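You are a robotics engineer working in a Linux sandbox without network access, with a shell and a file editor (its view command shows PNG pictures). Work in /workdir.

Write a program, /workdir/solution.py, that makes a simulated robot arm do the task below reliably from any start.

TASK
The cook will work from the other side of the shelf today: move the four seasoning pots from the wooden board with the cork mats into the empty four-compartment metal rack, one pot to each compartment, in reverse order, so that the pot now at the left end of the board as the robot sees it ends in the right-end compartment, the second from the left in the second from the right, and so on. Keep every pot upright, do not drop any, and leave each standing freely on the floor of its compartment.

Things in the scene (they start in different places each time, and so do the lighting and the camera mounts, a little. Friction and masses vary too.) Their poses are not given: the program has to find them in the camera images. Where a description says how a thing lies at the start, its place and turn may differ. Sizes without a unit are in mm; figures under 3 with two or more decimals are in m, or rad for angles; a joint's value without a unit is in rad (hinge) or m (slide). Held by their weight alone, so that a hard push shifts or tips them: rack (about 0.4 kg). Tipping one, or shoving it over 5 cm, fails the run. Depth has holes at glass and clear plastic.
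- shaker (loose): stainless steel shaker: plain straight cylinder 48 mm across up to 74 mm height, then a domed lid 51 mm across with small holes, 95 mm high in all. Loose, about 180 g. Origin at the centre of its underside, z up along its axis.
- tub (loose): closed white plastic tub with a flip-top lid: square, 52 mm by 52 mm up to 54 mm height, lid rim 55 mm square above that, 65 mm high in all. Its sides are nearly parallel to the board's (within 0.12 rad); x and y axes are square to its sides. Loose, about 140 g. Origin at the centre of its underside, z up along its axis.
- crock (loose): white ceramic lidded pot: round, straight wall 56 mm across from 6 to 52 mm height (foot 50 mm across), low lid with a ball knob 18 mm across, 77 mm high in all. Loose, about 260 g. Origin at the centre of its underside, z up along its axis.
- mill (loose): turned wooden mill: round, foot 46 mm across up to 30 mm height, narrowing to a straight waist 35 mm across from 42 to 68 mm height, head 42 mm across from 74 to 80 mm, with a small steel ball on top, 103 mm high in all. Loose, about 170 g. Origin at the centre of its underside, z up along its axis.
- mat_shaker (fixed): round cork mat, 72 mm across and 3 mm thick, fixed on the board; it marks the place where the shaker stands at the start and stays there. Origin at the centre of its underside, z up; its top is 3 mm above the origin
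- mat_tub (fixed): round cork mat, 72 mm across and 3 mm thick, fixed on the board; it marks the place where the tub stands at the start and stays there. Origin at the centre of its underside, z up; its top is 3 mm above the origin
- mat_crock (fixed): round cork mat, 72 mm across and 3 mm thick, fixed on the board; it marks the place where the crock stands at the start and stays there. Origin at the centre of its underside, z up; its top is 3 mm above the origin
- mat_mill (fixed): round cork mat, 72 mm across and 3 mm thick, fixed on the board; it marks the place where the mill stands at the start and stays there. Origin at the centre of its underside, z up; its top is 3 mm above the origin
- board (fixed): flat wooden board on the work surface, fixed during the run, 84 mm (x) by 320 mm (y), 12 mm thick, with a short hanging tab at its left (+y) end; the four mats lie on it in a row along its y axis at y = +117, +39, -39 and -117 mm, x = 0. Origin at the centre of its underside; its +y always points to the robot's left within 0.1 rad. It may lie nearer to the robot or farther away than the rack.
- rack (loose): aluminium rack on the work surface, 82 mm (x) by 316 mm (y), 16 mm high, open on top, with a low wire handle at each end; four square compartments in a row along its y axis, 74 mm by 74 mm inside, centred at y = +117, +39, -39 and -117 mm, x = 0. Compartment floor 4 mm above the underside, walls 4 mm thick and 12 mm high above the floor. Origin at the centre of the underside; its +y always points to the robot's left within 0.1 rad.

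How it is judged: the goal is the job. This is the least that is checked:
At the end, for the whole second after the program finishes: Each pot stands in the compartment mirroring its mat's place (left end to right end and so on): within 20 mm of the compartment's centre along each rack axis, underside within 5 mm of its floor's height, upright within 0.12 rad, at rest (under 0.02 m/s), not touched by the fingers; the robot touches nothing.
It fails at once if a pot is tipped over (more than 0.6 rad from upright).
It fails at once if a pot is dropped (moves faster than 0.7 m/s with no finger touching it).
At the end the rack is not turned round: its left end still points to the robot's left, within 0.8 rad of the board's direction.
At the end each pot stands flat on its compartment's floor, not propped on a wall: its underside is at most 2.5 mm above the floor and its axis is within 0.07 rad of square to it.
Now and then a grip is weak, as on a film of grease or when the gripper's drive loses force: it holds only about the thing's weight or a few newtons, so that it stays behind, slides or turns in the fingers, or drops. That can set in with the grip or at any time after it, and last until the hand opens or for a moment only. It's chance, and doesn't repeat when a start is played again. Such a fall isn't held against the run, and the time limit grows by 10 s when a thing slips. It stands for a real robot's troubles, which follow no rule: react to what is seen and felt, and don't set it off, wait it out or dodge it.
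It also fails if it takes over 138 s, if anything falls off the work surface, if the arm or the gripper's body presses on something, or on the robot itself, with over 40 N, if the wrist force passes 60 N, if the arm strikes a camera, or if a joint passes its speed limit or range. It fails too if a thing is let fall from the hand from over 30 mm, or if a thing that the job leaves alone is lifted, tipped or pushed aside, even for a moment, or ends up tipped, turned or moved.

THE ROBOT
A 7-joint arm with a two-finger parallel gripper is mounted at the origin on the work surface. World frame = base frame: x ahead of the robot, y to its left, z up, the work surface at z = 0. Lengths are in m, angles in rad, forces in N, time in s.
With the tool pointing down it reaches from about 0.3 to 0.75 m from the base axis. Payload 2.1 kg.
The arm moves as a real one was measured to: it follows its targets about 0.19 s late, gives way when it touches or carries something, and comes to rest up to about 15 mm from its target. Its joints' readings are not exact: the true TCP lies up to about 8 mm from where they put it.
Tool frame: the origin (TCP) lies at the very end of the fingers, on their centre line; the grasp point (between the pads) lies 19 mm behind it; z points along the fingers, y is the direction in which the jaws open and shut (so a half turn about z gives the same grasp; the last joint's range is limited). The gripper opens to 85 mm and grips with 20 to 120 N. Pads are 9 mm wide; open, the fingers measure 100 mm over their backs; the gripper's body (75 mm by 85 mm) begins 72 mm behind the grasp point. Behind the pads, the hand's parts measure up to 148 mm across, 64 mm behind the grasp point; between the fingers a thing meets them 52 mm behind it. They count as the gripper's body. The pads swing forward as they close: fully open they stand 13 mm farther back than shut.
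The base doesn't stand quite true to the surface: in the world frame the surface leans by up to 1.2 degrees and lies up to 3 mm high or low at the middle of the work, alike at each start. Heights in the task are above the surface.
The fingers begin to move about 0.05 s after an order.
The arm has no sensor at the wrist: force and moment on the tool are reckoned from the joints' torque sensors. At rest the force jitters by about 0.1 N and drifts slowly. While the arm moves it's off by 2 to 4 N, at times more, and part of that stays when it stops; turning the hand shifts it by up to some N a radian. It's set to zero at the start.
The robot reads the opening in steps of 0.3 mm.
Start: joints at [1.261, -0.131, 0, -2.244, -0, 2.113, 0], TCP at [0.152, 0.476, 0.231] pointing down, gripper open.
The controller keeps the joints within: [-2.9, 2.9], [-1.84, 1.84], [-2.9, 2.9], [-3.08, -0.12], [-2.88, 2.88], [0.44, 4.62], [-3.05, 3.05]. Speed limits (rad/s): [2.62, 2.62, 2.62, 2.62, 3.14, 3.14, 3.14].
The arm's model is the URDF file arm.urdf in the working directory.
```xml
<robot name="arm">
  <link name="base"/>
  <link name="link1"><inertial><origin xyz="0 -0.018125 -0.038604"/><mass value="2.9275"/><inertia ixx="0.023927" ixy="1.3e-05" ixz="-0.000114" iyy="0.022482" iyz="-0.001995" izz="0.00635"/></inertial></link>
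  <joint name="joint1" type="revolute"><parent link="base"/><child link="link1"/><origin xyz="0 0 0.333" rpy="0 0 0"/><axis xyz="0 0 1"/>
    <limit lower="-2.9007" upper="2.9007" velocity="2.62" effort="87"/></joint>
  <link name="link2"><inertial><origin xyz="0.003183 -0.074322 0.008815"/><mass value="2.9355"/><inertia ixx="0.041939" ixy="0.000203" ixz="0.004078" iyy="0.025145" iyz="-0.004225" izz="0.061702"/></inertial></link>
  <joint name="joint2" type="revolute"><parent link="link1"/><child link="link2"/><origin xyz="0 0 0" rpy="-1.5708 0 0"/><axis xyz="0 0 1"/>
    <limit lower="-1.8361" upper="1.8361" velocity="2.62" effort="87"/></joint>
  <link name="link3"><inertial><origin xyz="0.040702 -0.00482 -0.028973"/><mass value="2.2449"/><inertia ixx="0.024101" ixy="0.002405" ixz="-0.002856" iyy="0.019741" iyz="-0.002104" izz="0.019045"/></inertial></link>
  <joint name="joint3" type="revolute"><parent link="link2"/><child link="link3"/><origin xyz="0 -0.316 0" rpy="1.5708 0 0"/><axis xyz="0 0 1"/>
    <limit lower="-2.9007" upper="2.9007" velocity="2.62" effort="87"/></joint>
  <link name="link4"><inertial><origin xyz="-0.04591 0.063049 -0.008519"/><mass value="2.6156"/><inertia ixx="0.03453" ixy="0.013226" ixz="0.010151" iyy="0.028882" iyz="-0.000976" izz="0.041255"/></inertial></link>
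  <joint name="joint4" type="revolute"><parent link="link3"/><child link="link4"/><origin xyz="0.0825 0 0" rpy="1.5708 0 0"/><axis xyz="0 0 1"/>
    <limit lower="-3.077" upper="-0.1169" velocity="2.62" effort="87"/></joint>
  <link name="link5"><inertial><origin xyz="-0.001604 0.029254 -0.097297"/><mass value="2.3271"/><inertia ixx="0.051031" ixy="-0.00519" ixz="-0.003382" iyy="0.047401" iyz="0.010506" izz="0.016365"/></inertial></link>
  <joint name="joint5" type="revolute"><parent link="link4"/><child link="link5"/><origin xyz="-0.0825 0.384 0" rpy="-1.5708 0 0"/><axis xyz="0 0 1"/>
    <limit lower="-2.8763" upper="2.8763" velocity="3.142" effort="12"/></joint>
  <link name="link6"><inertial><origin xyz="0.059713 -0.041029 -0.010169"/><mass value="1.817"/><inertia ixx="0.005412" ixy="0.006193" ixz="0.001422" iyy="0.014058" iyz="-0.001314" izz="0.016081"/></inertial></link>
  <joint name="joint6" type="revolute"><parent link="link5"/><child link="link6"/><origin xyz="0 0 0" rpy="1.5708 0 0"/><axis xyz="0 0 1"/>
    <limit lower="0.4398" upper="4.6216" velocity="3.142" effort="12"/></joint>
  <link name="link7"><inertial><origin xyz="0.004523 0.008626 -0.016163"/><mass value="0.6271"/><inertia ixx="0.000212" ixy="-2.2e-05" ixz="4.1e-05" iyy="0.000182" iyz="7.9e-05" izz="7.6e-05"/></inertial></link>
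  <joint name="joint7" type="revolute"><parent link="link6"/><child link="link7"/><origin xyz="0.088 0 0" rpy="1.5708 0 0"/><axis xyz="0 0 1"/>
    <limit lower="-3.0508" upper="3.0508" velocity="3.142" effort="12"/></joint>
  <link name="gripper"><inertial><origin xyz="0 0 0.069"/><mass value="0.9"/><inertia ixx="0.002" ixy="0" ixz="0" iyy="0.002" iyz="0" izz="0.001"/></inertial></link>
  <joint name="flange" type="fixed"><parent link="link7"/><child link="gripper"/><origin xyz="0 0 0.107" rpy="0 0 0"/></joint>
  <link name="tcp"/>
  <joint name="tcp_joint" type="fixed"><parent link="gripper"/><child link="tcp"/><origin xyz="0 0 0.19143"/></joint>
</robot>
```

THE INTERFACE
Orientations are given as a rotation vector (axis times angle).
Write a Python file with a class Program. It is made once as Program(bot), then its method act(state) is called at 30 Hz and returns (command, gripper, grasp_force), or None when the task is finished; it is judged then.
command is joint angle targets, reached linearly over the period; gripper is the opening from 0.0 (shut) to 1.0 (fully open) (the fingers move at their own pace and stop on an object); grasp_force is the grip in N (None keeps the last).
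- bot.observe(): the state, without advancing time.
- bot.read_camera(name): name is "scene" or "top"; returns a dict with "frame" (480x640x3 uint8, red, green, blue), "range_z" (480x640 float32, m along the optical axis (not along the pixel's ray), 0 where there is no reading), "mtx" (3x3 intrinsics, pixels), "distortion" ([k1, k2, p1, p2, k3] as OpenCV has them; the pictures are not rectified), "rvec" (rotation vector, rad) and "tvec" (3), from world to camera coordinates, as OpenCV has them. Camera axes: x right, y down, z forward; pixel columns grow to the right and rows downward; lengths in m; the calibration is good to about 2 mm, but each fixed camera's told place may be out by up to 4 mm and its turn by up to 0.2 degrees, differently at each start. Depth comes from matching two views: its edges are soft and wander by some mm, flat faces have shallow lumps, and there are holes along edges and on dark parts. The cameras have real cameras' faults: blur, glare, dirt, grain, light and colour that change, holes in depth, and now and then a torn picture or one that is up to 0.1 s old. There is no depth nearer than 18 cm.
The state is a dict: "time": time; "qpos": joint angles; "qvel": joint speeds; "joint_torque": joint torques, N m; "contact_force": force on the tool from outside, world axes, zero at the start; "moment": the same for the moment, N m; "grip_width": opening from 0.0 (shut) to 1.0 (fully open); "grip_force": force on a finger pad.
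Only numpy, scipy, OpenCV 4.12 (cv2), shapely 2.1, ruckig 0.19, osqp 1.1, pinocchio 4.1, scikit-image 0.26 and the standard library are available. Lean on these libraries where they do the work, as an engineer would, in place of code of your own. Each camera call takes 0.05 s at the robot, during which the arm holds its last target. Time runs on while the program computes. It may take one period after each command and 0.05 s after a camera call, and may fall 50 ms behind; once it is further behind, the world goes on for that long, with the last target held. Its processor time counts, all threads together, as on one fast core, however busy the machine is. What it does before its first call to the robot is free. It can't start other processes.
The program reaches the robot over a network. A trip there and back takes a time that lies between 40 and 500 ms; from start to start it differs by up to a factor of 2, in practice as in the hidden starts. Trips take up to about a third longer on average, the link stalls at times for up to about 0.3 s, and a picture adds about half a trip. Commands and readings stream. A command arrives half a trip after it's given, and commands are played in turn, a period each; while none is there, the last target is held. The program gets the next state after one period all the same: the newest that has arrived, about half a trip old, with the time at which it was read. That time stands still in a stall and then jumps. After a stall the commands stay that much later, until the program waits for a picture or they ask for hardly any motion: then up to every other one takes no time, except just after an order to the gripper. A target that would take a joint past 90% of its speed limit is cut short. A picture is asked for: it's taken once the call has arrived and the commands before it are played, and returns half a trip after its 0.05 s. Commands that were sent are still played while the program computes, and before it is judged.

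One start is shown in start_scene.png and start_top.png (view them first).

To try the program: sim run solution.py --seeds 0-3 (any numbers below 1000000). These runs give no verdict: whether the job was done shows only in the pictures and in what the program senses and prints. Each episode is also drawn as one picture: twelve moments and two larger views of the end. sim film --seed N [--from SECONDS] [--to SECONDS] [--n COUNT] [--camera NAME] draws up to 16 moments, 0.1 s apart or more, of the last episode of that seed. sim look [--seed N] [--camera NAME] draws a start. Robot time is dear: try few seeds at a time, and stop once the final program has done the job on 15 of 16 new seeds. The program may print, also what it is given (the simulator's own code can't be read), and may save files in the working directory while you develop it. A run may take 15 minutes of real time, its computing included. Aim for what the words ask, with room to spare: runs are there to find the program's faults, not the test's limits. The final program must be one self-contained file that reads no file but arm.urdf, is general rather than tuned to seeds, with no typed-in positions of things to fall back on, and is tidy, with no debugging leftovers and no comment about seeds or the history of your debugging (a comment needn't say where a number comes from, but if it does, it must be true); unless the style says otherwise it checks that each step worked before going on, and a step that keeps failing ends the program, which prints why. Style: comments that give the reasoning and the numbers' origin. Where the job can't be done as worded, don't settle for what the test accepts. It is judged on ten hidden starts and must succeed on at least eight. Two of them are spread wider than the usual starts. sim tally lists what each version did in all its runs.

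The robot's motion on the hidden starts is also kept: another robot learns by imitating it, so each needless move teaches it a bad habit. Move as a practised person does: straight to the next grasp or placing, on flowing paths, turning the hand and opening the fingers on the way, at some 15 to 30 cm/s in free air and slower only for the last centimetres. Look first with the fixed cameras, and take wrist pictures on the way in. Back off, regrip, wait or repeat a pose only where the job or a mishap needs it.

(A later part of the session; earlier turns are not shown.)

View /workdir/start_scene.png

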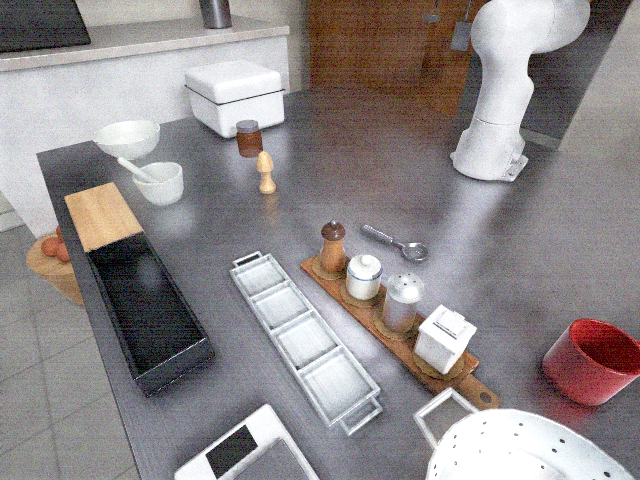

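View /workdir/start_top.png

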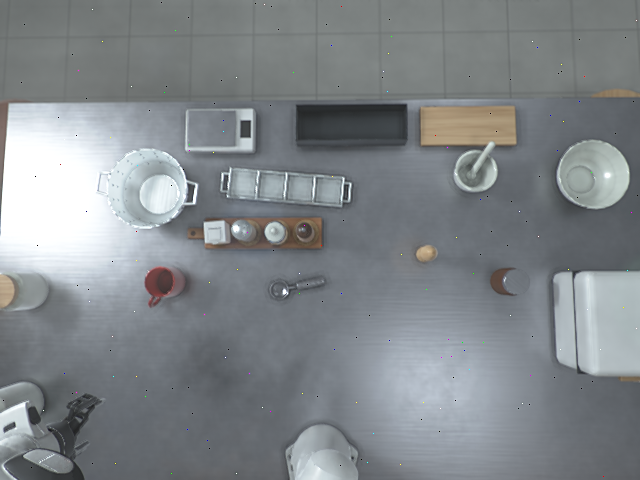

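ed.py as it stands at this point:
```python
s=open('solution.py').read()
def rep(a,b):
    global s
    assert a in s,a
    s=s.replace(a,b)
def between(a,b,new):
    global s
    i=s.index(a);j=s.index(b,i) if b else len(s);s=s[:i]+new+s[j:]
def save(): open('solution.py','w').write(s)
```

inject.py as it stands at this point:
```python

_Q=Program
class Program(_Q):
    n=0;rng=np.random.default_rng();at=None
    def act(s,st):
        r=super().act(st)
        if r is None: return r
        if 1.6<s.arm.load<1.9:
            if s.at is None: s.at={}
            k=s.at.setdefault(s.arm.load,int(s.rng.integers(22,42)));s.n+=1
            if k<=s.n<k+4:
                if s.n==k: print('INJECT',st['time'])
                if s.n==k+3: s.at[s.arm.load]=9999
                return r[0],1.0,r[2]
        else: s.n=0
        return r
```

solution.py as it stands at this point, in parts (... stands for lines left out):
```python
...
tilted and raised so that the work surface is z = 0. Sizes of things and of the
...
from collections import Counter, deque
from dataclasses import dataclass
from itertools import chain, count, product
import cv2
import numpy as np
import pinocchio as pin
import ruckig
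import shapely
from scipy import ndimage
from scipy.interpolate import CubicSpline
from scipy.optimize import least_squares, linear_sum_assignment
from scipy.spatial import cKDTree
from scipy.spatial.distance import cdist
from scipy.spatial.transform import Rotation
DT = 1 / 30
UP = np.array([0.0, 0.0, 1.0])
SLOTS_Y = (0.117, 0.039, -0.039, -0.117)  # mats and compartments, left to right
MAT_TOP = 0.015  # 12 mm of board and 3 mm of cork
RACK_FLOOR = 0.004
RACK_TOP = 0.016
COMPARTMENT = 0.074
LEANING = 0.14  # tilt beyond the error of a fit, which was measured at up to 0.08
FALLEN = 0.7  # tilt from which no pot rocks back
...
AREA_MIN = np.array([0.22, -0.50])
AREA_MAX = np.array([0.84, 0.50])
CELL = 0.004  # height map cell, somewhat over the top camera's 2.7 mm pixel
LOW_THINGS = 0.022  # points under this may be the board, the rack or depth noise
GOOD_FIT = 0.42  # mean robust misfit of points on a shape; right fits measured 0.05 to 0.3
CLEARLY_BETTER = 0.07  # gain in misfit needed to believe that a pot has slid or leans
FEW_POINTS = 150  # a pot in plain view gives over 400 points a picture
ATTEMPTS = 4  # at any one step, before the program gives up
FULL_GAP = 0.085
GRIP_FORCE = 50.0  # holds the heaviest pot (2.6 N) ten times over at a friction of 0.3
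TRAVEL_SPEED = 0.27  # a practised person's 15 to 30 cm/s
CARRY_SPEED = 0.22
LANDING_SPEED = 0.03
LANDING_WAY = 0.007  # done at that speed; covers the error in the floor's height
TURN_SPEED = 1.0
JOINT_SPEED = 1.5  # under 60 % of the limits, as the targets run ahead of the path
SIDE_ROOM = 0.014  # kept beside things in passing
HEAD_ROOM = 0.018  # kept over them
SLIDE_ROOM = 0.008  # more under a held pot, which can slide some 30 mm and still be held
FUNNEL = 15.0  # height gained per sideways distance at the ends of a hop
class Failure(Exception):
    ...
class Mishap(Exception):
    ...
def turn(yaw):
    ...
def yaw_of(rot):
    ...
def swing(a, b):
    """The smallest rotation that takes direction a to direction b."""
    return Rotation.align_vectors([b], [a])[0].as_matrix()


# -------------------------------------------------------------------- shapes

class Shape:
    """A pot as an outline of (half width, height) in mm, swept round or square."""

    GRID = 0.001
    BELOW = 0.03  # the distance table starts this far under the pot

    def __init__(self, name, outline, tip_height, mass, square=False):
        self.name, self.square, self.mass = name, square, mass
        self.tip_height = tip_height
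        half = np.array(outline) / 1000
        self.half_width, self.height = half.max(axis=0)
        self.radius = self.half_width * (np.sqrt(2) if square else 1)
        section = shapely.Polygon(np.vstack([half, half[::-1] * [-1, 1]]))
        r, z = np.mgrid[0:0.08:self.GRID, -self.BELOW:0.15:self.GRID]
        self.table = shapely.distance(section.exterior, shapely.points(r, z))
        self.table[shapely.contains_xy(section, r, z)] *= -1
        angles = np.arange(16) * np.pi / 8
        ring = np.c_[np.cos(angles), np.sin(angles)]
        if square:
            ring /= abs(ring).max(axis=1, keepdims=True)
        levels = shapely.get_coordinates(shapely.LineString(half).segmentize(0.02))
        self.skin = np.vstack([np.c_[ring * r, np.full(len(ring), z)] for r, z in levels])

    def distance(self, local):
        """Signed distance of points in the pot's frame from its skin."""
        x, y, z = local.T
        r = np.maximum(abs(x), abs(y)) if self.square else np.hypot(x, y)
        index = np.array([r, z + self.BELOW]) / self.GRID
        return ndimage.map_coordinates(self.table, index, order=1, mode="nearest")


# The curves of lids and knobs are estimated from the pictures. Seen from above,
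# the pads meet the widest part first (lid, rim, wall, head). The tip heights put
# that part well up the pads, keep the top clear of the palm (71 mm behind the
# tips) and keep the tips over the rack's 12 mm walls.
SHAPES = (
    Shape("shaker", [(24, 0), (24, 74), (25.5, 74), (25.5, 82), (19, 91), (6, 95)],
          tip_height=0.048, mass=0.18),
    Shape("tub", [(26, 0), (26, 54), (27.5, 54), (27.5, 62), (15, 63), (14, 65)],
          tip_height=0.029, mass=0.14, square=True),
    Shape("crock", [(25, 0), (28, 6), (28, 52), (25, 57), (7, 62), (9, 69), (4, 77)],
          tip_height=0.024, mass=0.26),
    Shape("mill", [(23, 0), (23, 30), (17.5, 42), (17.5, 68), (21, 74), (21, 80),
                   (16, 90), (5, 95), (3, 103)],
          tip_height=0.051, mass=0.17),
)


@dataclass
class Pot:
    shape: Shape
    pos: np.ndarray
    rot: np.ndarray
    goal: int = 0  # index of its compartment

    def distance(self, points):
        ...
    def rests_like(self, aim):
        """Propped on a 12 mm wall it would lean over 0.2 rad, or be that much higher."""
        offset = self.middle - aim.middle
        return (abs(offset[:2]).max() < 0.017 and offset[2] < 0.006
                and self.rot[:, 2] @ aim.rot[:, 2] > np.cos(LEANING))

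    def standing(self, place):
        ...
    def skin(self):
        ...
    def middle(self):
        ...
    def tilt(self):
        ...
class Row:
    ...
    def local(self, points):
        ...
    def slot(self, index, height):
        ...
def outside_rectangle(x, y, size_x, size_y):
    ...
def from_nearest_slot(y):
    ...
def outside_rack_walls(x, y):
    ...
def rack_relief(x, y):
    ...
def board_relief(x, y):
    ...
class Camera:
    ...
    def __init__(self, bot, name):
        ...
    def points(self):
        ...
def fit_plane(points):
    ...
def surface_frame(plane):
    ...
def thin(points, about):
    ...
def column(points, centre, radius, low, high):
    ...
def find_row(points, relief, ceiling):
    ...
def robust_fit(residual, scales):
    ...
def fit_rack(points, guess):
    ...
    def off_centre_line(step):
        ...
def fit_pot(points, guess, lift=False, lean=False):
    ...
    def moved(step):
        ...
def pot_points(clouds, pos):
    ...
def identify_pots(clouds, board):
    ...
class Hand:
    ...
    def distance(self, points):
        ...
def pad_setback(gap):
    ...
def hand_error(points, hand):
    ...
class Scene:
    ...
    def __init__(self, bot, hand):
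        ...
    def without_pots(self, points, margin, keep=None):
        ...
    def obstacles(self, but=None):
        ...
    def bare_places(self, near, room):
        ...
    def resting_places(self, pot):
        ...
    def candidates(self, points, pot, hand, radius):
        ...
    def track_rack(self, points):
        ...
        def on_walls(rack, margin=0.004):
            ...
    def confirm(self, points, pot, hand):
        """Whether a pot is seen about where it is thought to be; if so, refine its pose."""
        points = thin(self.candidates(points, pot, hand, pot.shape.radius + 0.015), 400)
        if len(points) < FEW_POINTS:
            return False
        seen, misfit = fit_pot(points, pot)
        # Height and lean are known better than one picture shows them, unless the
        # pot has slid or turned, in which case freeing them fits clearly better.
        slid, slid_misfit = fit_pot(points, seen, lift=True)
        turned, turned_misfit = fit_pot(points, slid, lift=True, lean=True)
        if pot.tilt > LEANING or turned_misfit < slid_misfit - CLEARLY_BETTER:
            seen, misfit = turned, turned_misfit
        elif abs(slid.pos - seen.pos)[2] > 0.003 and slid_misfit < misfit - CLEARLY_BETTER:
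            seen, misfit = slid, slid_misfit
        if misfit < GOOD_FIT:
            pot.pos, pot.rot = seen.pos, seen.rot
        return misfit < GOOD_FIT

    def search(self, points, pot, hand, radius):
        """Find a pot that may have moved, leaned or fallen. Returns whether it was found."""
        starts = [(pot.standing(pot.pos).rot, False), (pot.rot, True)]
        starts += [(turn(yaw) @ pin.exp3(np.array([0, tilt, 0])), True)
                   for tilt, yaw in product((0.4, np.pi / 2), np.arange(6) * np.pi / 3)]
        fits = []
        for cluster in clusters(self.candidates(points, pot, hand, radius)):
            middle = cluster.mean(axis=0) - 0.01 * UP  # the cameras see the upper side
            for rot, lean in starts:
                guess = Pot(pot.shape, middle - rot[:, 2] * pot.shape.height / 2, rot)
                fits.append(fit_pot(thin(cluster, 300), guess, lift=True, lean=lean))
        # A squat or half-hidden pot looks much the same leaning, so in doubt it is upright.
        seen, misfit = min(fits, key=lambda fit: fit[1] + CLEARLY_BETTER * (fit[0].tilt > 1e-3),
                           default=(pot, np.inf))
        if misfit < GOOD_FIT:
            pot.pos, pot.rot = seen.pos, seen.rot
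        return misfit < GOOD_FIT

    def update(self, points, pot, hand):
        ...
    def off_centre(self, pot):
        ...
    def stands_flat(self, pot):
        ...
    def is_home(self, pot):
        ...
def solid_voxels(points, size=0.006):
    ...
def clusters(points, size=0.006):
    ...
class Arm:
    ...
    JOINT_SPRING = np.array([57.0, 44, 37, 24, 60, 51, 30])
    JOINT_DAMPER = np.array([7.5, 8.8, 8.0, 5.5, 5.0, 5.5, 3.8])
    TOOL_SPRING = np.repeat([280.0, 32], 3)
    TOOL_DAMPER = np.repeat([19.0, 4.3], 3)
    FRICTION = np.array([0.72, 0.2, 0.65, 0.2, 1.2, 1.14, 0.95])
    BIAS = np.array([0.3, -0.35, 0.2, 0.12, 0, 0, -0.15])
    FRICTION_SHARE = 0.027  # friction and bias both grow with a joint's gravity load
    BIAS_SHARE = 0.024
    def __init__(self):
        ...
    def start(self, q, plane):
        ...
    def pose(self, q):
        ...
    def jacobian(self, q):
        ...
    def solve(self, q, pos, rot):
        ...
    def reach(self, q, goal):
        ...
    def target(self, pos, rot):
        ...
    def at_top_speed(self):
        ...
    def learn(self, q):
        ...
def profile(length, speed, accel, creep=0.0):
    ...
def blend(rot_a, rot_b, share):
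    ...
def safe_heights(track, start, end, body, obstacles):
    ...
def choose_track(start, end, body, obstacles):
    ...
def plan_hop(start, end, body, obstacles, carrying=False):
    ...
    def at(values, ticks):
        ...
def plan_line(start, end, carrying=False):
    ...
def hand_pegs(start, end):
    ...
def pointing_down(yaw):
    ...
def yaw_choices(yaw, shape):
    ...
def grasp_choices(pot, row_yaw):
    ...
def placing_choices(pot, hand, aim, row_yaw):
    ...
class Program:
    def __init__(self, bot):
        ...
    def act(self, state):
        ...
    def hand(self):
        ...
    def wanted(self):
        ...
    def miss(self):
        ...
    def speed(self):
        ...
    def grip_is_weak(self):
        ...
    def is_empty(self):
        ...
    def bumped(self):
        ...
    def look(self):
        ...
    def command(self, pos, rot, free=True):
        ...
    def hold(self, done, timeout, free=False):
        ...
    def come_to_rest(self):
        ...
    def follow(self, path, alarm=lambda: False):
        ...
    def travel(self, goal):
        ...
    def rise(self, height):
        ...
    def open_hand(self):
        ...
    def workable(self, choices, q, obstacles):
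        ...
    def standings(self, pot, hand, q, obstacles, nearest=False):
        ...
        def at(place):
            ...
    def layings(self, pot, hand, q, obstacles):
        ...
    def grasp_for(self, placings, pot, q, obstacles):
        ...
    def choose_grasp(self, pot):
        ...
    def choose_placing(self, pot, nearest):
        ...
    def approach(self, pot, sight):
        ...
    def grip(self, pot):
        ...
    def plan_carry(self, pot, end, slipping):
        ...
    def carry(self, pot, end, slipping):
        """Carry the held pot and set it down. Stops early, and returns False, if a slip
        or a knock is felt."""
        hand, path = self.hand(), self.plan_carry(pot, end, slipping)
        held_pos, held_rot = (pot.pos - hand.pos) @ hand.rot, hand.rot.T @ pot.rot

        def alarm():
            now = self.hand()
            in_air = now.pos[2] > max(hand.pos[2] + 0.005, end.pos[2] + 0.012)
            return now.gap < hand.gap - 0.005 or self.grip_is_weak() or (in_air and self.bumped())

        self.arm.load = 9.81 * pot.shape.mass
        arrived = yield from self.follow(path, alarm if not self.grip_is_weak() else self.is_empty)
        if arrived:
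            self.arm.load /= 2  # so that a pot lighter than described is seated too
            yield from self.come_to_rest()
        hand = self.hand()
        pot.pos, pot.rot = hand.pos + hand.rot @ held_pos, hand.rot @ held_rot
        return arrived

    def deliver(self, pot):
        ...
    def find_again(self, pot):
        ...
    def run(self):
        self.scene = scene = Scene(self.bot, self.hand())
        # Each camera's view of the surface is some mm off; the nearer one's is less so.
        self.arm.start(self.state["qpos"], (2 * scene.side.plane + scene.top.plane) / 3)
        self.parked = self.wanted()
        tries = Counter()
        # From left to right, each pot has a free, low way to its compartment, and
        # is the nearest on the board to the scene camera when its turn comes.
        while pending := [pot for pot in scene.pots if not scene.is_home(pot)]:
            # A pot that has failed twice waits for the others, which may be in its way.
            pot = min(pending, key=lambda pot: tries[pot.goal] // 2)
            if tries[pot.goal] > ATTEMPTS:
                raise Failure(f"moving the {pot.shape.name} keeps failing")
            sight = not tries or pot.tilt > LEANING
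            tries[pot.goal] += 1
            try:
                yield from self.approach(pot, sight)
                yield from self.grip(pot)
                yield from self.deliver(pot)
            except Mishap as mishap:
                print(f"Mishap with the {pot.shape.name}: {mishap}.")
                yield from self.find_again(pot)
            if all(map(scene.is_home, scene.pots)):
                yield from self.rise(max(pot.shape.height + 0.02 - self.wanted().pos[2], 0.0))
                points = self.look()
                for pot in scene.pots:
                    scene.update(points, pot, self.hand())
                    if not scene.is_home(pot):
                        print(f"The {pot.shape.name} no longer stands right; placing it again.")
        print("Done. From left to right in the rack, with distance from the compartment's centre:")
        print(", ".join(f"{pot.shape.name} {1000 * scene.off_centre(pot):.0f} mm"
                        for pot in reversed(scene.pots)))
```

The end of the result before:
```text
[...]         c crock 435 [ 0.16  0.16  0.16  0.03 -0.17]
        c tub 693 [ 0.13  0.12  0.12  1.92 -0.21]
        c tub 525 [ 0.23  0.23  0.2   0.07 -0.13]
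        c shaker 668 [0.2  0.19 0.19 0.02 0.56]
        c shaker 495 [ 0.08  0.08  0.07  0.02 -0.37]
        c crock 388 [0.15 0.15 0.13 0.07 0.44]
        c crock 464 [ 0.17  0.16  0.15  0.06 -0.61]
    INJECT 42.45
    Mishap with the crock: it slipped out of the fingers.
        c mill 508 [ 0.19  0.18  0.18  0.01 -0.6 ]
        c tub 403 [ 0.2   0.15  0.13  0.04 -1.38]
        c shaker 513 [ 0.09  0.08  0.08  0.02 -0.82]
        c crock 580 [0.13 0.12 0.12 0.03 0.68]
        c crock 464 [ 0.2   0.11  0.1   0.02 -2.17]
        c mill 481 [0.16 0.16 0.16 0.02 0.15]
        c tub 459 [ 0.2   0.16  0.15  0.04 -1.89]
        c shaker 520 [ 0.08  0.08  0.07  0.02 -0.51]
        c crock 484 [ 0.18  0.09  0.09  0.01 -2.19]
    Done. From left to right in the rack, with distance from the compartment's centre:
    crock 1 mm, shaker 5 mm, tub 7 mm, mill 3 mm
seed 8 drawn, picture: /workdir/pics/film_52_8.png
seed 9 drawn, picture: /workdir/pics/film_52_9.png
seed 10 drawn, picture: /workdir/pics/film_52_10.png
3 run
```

```bash
cd /workdir; python3 -c "
import cv2,numpy as np
cv2.imwrite('t.png',np.hstack([cv2.resize(cv2.imread(f'pics/film_52_{i}.png')[820:1020,790:1050],None,fx=2.4,fy=2.4,interpolation=2) for i in (8,9,10)]))"
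```

View /workdir/t.png

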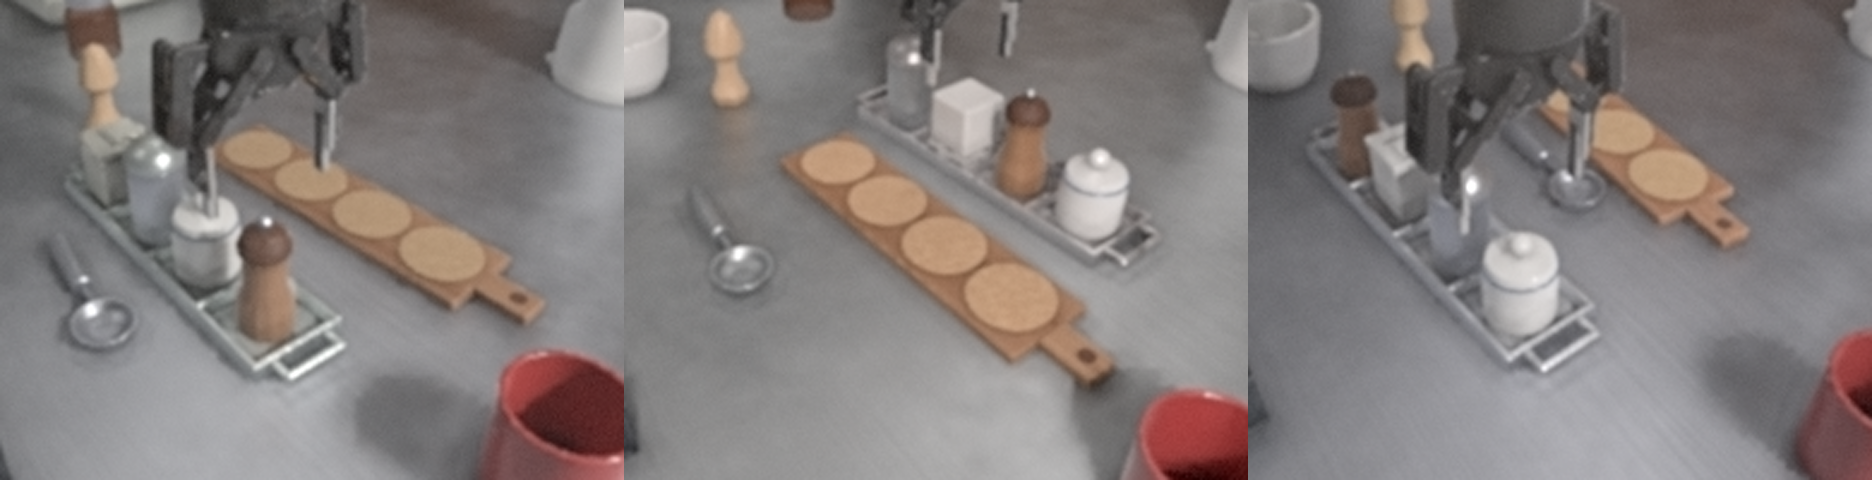

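```bash
cd /workdir; python3 - <<'E'
from ed import *
between("        # A squat or half-hidden","        if misfit < GOOD_FIT:",'''        ahead = pot.rot[:, 2] if pot.tilt > FALLEN else pot.heading

        def doubt(fit):
            # A squat or half-hidden pot looks much the same leaning, so in doubt it is
            # upright. The tub's two ends look alike, so in doubt it has toppled forwards.
            pose, misfit = fit
            backwards = pose.tilt > FALLEN and pose.rot[:, 2] @ ahead < 0
            return misfit + CLEARLY_BETTER * ((pose.tilt > 1e-3) + 0.4 * backwards)

        seen, misfit = min(fits, key=doubt, default=(pot, np.inf))
''')
rep("    goal: int = 0  # index of its compartment\n","    goal: int = 0  # index of its compartment\n    heading: tuple = (0.0, 0.0, 0.0)  # the way it was last carried\n")
rep("        held_pos, held_rot = (pot.pos","        pot.heading = (*(end.pos - hand.pos)[:2], 0.0)\n        held_pos, held_rot = (pot.pos")
rep("slid_misfit < misfit - CLEARLY_BETTER:","slid_misfit < misfit - CLEARLY_BETTER / 2:")
rep("offset[2] < 0.006","offset[2] < 0.007")
rep("            tries[pot.goal] += 1\n",'''            tries[pot.goal] += 1
            if pot.tilt > FALLEN:
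                print(f"The {pot.shape.name} has fallen over; standing it up."
                      + (" Which end is its lid is not certain." if pot.shape.square else ""))
''')
save()
import ed
open('devi.py','w').write(ed.s+open('inject.py').read().replace("1.6<s.arm.load<1.9","1.35<s.arm.load<1.9"))
E
sim run devi.py --seeds 9;  sim run solution.py --seeds 300-307 | grep -v "^    Done\|printed\|drawn"
```

```text
seed 9: ran (16.47 s, 1.12 s of it while the program computed)
  peaks (forces smoothed over 0.04 s; joint_speed as a share of its limit): {'wrist_N': 3.45, 'joint_speed': 0.27}
  printed:
    INJECT 6.0
    Mishap with the shaker: it slipped out of the fingers.
    Stopped: the shaker is not to be found.
seed 9 drawn, picture: /workdir/pics/film_53_9.png
1 run
seed 300: ran (27.72 s, 0.25 s of it while the program computed)
  peaks (forces smoothed over 0.04 s; joint_speed as a share of its limit): {'wrist_N': 8.61, 'joint_speed': 0.36}
    shaker 1 mm, tub 2 mm, mill 3 mm, crock 4 mm
seed 301: ran (28.34 s, 0.3 s of it while the program computed)
  peaks (forces smoothed over 0.04 s; joint_speed as a share of its limit): {'wrist_N': 8.42, 'joint_speed': 0.41}
    shaker 3 mm, mill 3 mm, crock 2 mm, tub 2 mm
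seed 302: ran (30.82 s, 0.35 s of it while the program computed)
  peaks (forces smoothed over 0.04 s; joint_speed as a share of its limit): {'wrist_N': 7.95, 'joint_speed': 0.39}
    shaker 2 mm, crock 3 mm, tub 1 mm, mill 2 mm
seed 303: ran (28.44 s, 0.29 s of it while the program computed)
  peaks (forces smoothed over 0.04 s; joint_speed as a share of its limit): {'wrist_N': 9.82, 'joint_speed': 0.33}
    mill 2 mm, crock 3 mm, tub 1 mm, shaker 2 mm
seed 304: ran (27.8 s, 0.23 s of it while the program computed)
  peaks (forces smoothed over 0.04 s; joint_speed as a share of its limit): {'wrist_N': 9.5, 'joint_speed': 0.39}
    tub 6 mm, shaker 2 mm, crock 2 mm, mill 2 mm
seed 305: ran (30.92 s, 0.23 s of it while the program computed)
  peaks (forces smoothed over 0.04 s; joint_speed as a share of its limit): {'wrist_N': 11.04, 'joint_speed': 0.37}
    The grip on the tub is weak; gripping again.
    shaker 4 mm, tub 3 mm, mill 1 mm, crock 4 mm
seed 306: ran (29.08 s, 0.33 s of it while the program computed)
  peaks (forces smoothed over 0.04 s; joint_speed as a share of its limit): {'wrist_N': 10.3, 'joint_speed': 0.33}
    crock 5 mm, tub 1 mm, shaker 2 mm, mill 2 mm
seed 307: ran (31.72 s, 0.31 s of it while the program computed)
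  peaks (forces smoothed over 0.04 s; joint_speed as a share of its limit): {'wrist_N': 12.97, 'joint_speed': 0.47}
    tub 2 mm, mill 4 mm, shaker 3 mm, crock 4 mm
8 run
```

View /workdir/pics/film_53_9.png

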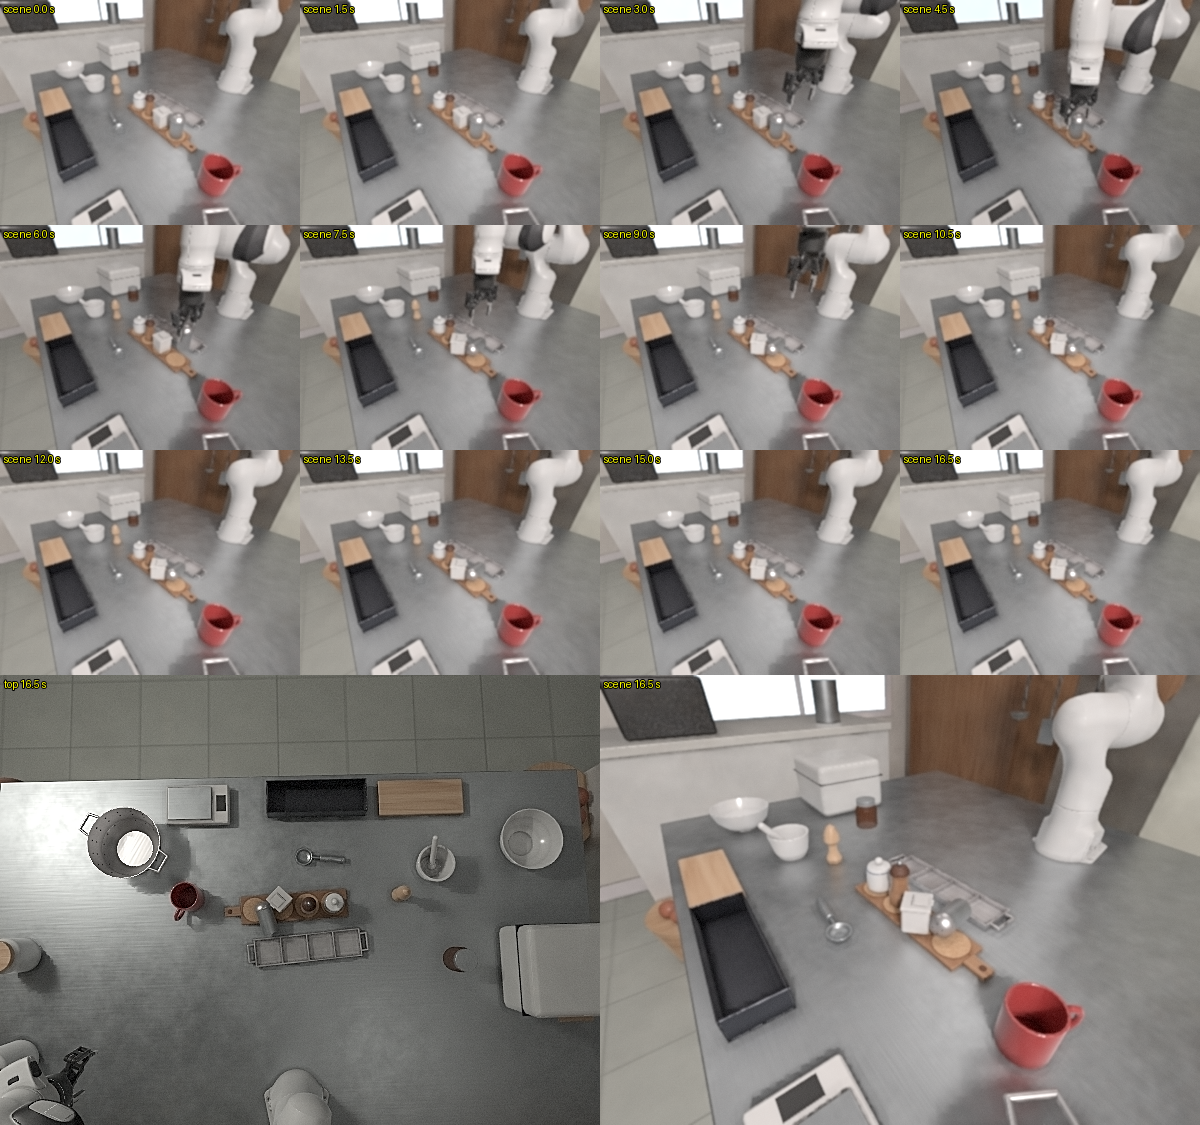

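```bash
cd /workdir; f=$(sim film --seed 9 --from 5.9 --to 6.7 --n 8 --camera scene | sed 's/.*picture: //'); python3 -c "
import cv2,numpy as np
a=cv2.imread('$f');print(a.shape);cv2.imwrite('s.png',cv2.resize(a,None,fx=1.6,fy=1.6,interpolation=2))"
sim run solution.py --seeds 308-315 | grep -v "^    Done\|printed\|drawn"
python3 - <<'E'
import cv2,glob,numpy as np
T=[]
for i in range(300,316):
    a=cv2.imread(glob.glob(f'pics/film_*_{i}.png')[0])
    T.append(np.hstack([cv2.resize(a[65:200,95:245],(240,216),interpolation=2),cv2.resize(a[805:1075,790:1090],(240,216),interpolation=3)]))
cv2.imwrite('t.png',np.vstack([np.hstack(T[i:i+4]) for i in range(0,16,4)]))
E
sim tally | tail -8; grep -n "DBG\|seed" solution.py; awk 'length>100' solution.py
```

View /workdir/s.png

View /workdir/t.png

```text
(900, 1200, 3)
seed 308: ran (29.22 s, 0.33 s of it while the program computed)
  peaks (forces smoothed over 0.04 s; joint_speed as a share of its limit): {'wrist_N': 8.59, 'joint_speed': 0.42}
    shaker 5 mm, tub 4 mm, crock 3 mm, mill 5 mm
seed 309: ran (29.34 s, 0.27 s of it while the program computed)
  peaks (forces smoothed over 0.04 s; joint_speed as a share of its limit): {'wrist_N': 10.07, 'joint_speed': 0.44}
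    crock 1 mm, tub 3 mm, shaker 3 mm, mill 3 mm
seed 310: ran (28.96 s, 0.3 s of it while the program computed)
  peaks (forces smoothed over 0.04 s; joint_speed as a share of its limit): {'wrist_N': 11.77, 'joint_speed': 0.4}
    crock 1 mm, shaker 2 mm, mill 4 mm, tub 3 mm
seed 311: ran (31.82 s, 0.33 s of it while the program computed)
  peaks (forces smoothed over 0.04 s; joint_speed as a share of its limit): {'wrist_N': 13.28, 'joint_speed': 0.44}
    tub 2 mm, shaker 3 mm, crock 4 mm, mill 2 mm
seed 312: ran (29.52 s, 0.28 s of it while the program computed)
  peaks (forces smoothed over 0.04 s; joint_speed as a share of its limit): {'wrist_N': 8.2, 'joint_speed': 0.42}
    shaker 0 mm, tub 2 mm, crock 3 mm, mill 2 mm
seed 313: ran (30.55 s, 0.23 s of it while the program computed)
  peaks (forces smoothed over 0.04 s; joint_speed as a share of its limit): {'wrist_N': 11.77, 'joint_speed': 0.45}
    shaker 2 mm, crock 2 mm, tub 3 mm, mill 3 mm
seed 314: ran (31.22 s, 0.24 s of it while the program computed)
  peaks (forces smoothed over 0.04 s; joint_speed as a share of its limit): {'wrist_N': 10.07, 'joint_speed': 0.45}
    The tub rests short of its place; taking a new grip.
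    mill 4 mm, crock 3 mm, tub 2 mm, shaker 3 mm
seed 315: ran (27.28 s, 0.25 s of it while the program computed)
  peaks (forces smoothed over 0.04 s; joint_speed as a share of its limit): {'wrist_N': 9.92, 'joint_speed': 0.38}
    shaker 2 mm, tub 1 mm, crock 3 mm, mill 3 mm
8 run
version 7, devi.py: 4 runs, on seeds 4-7; peak wrist force 20 N, highest fall 60 mm, largest shift of a thing to be left alone 32 mm
version 8, devi.py: 4 runs, on seeds 4-7; peak wrist force 15 N, highest fall 72 mm, largest shift of a thing to be left alone 34 mm
version 9, solution.py: 4 runs, on seeds 100-103; peak wrist force 12 N, highest fall 0 mm, largest shift of a thing to be left alone 0 mm
version 10, solution.py: 8 runs, on seeds 200-207; peak wrist force 12 N, highest fall 0 mm, largest shift of a thing to be left alone 0 mm
version 11, dev.py: 1 runs, on seeds 204; peak wrist force 12 N, highest fall 0 mm, largest shift of a thing to be left alone 0 mm
version 12, devi.py: 3 runs, on seeds 8-10; peak wrist force 13 N, highest fall 77 mm, largest shift of a thing to be left alone 8 mm
version 13, devi.py: 1 runs, on seeds 9; peak wrist force 4 N, highest fall 19 mm, largest shift of a thing to be left alone 0 mm
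version 14, solution.py as it stands: 16 runs, on seeds 300-315; peak wrist force 13 N, highest fall 0 mm, largest shift of a thing to be left alone 0 mm
    fall = (peak - end.pos[2]) * profile(peak - end.pos[2], 0.2, 0.55, LANDING_WAY if carrying else 0.0)
```

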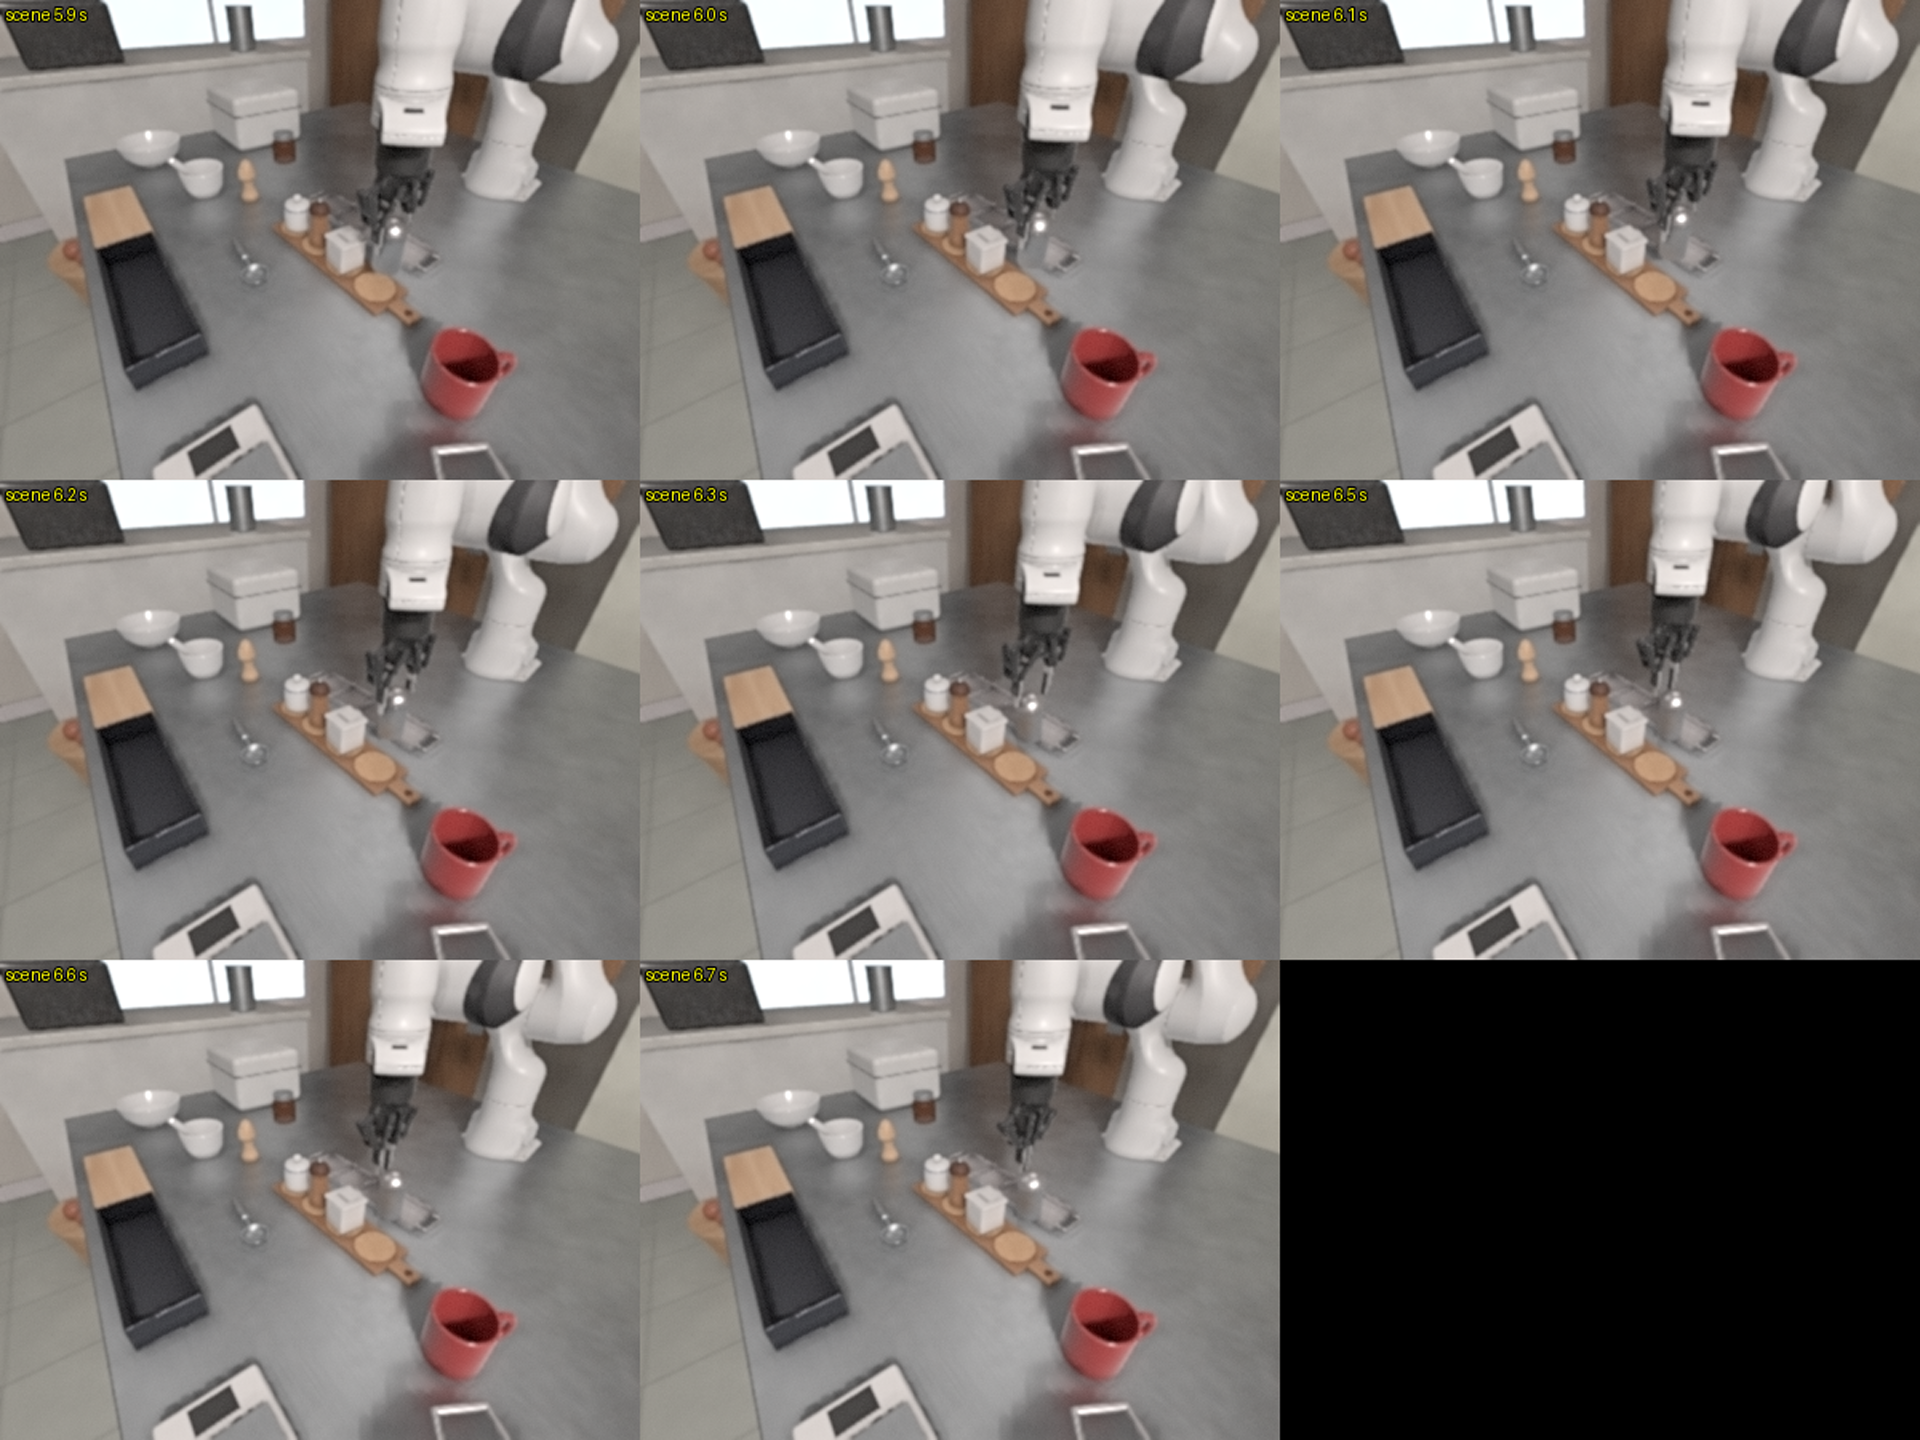

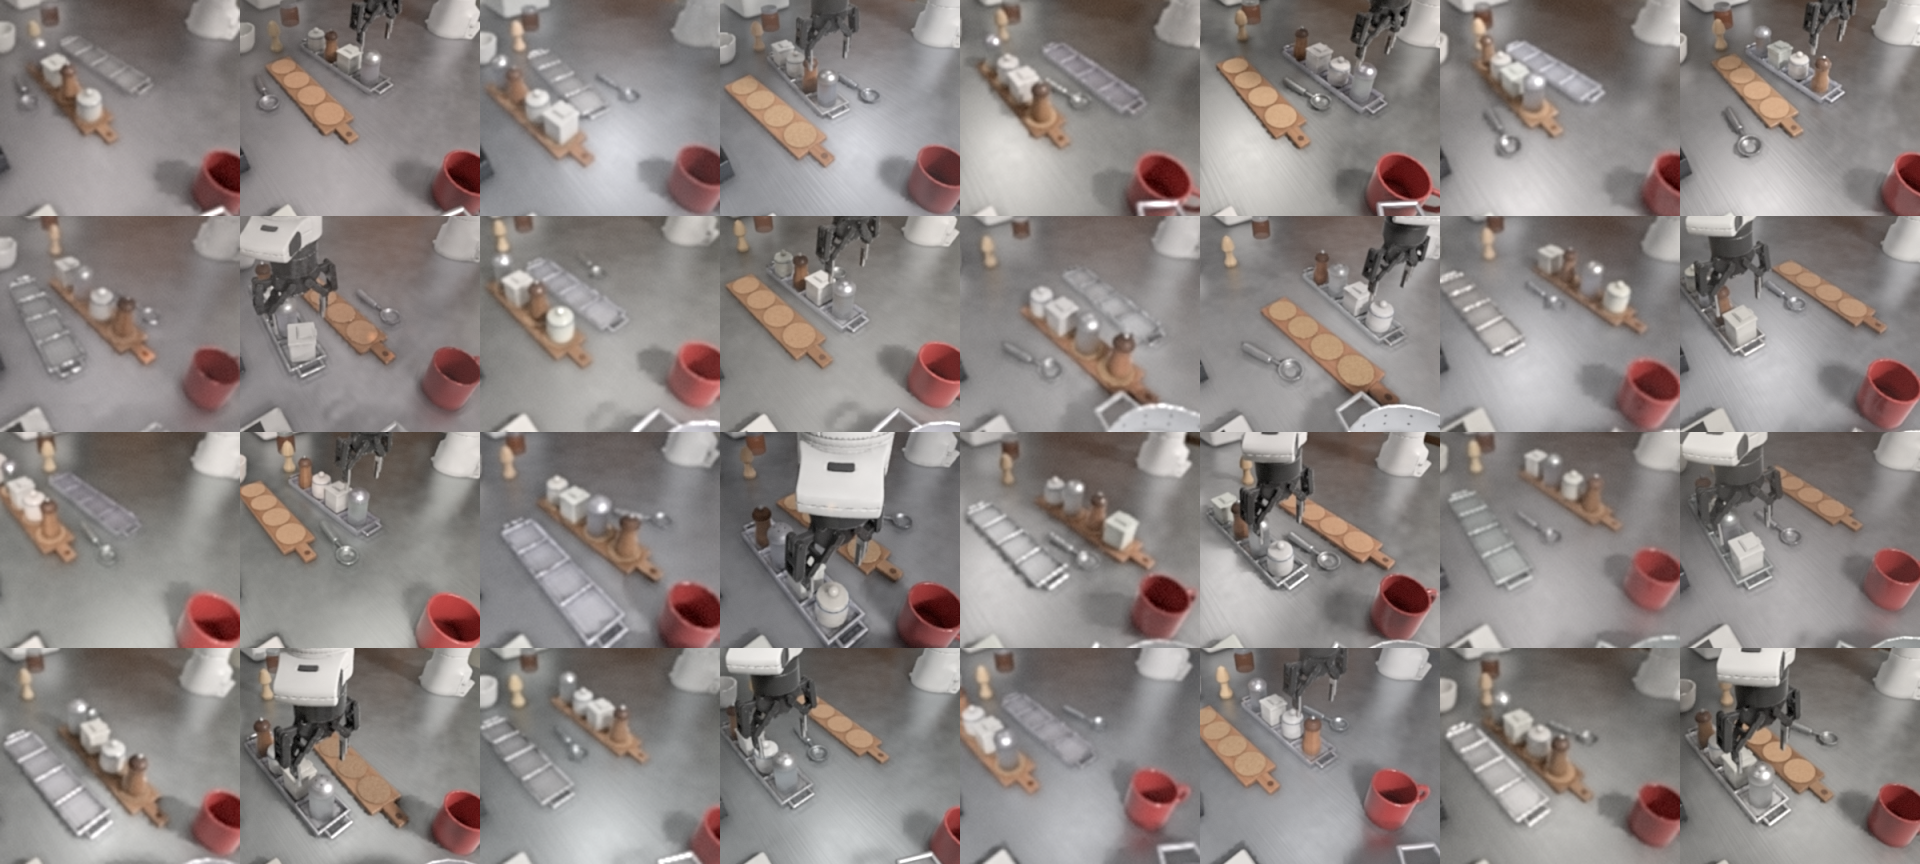

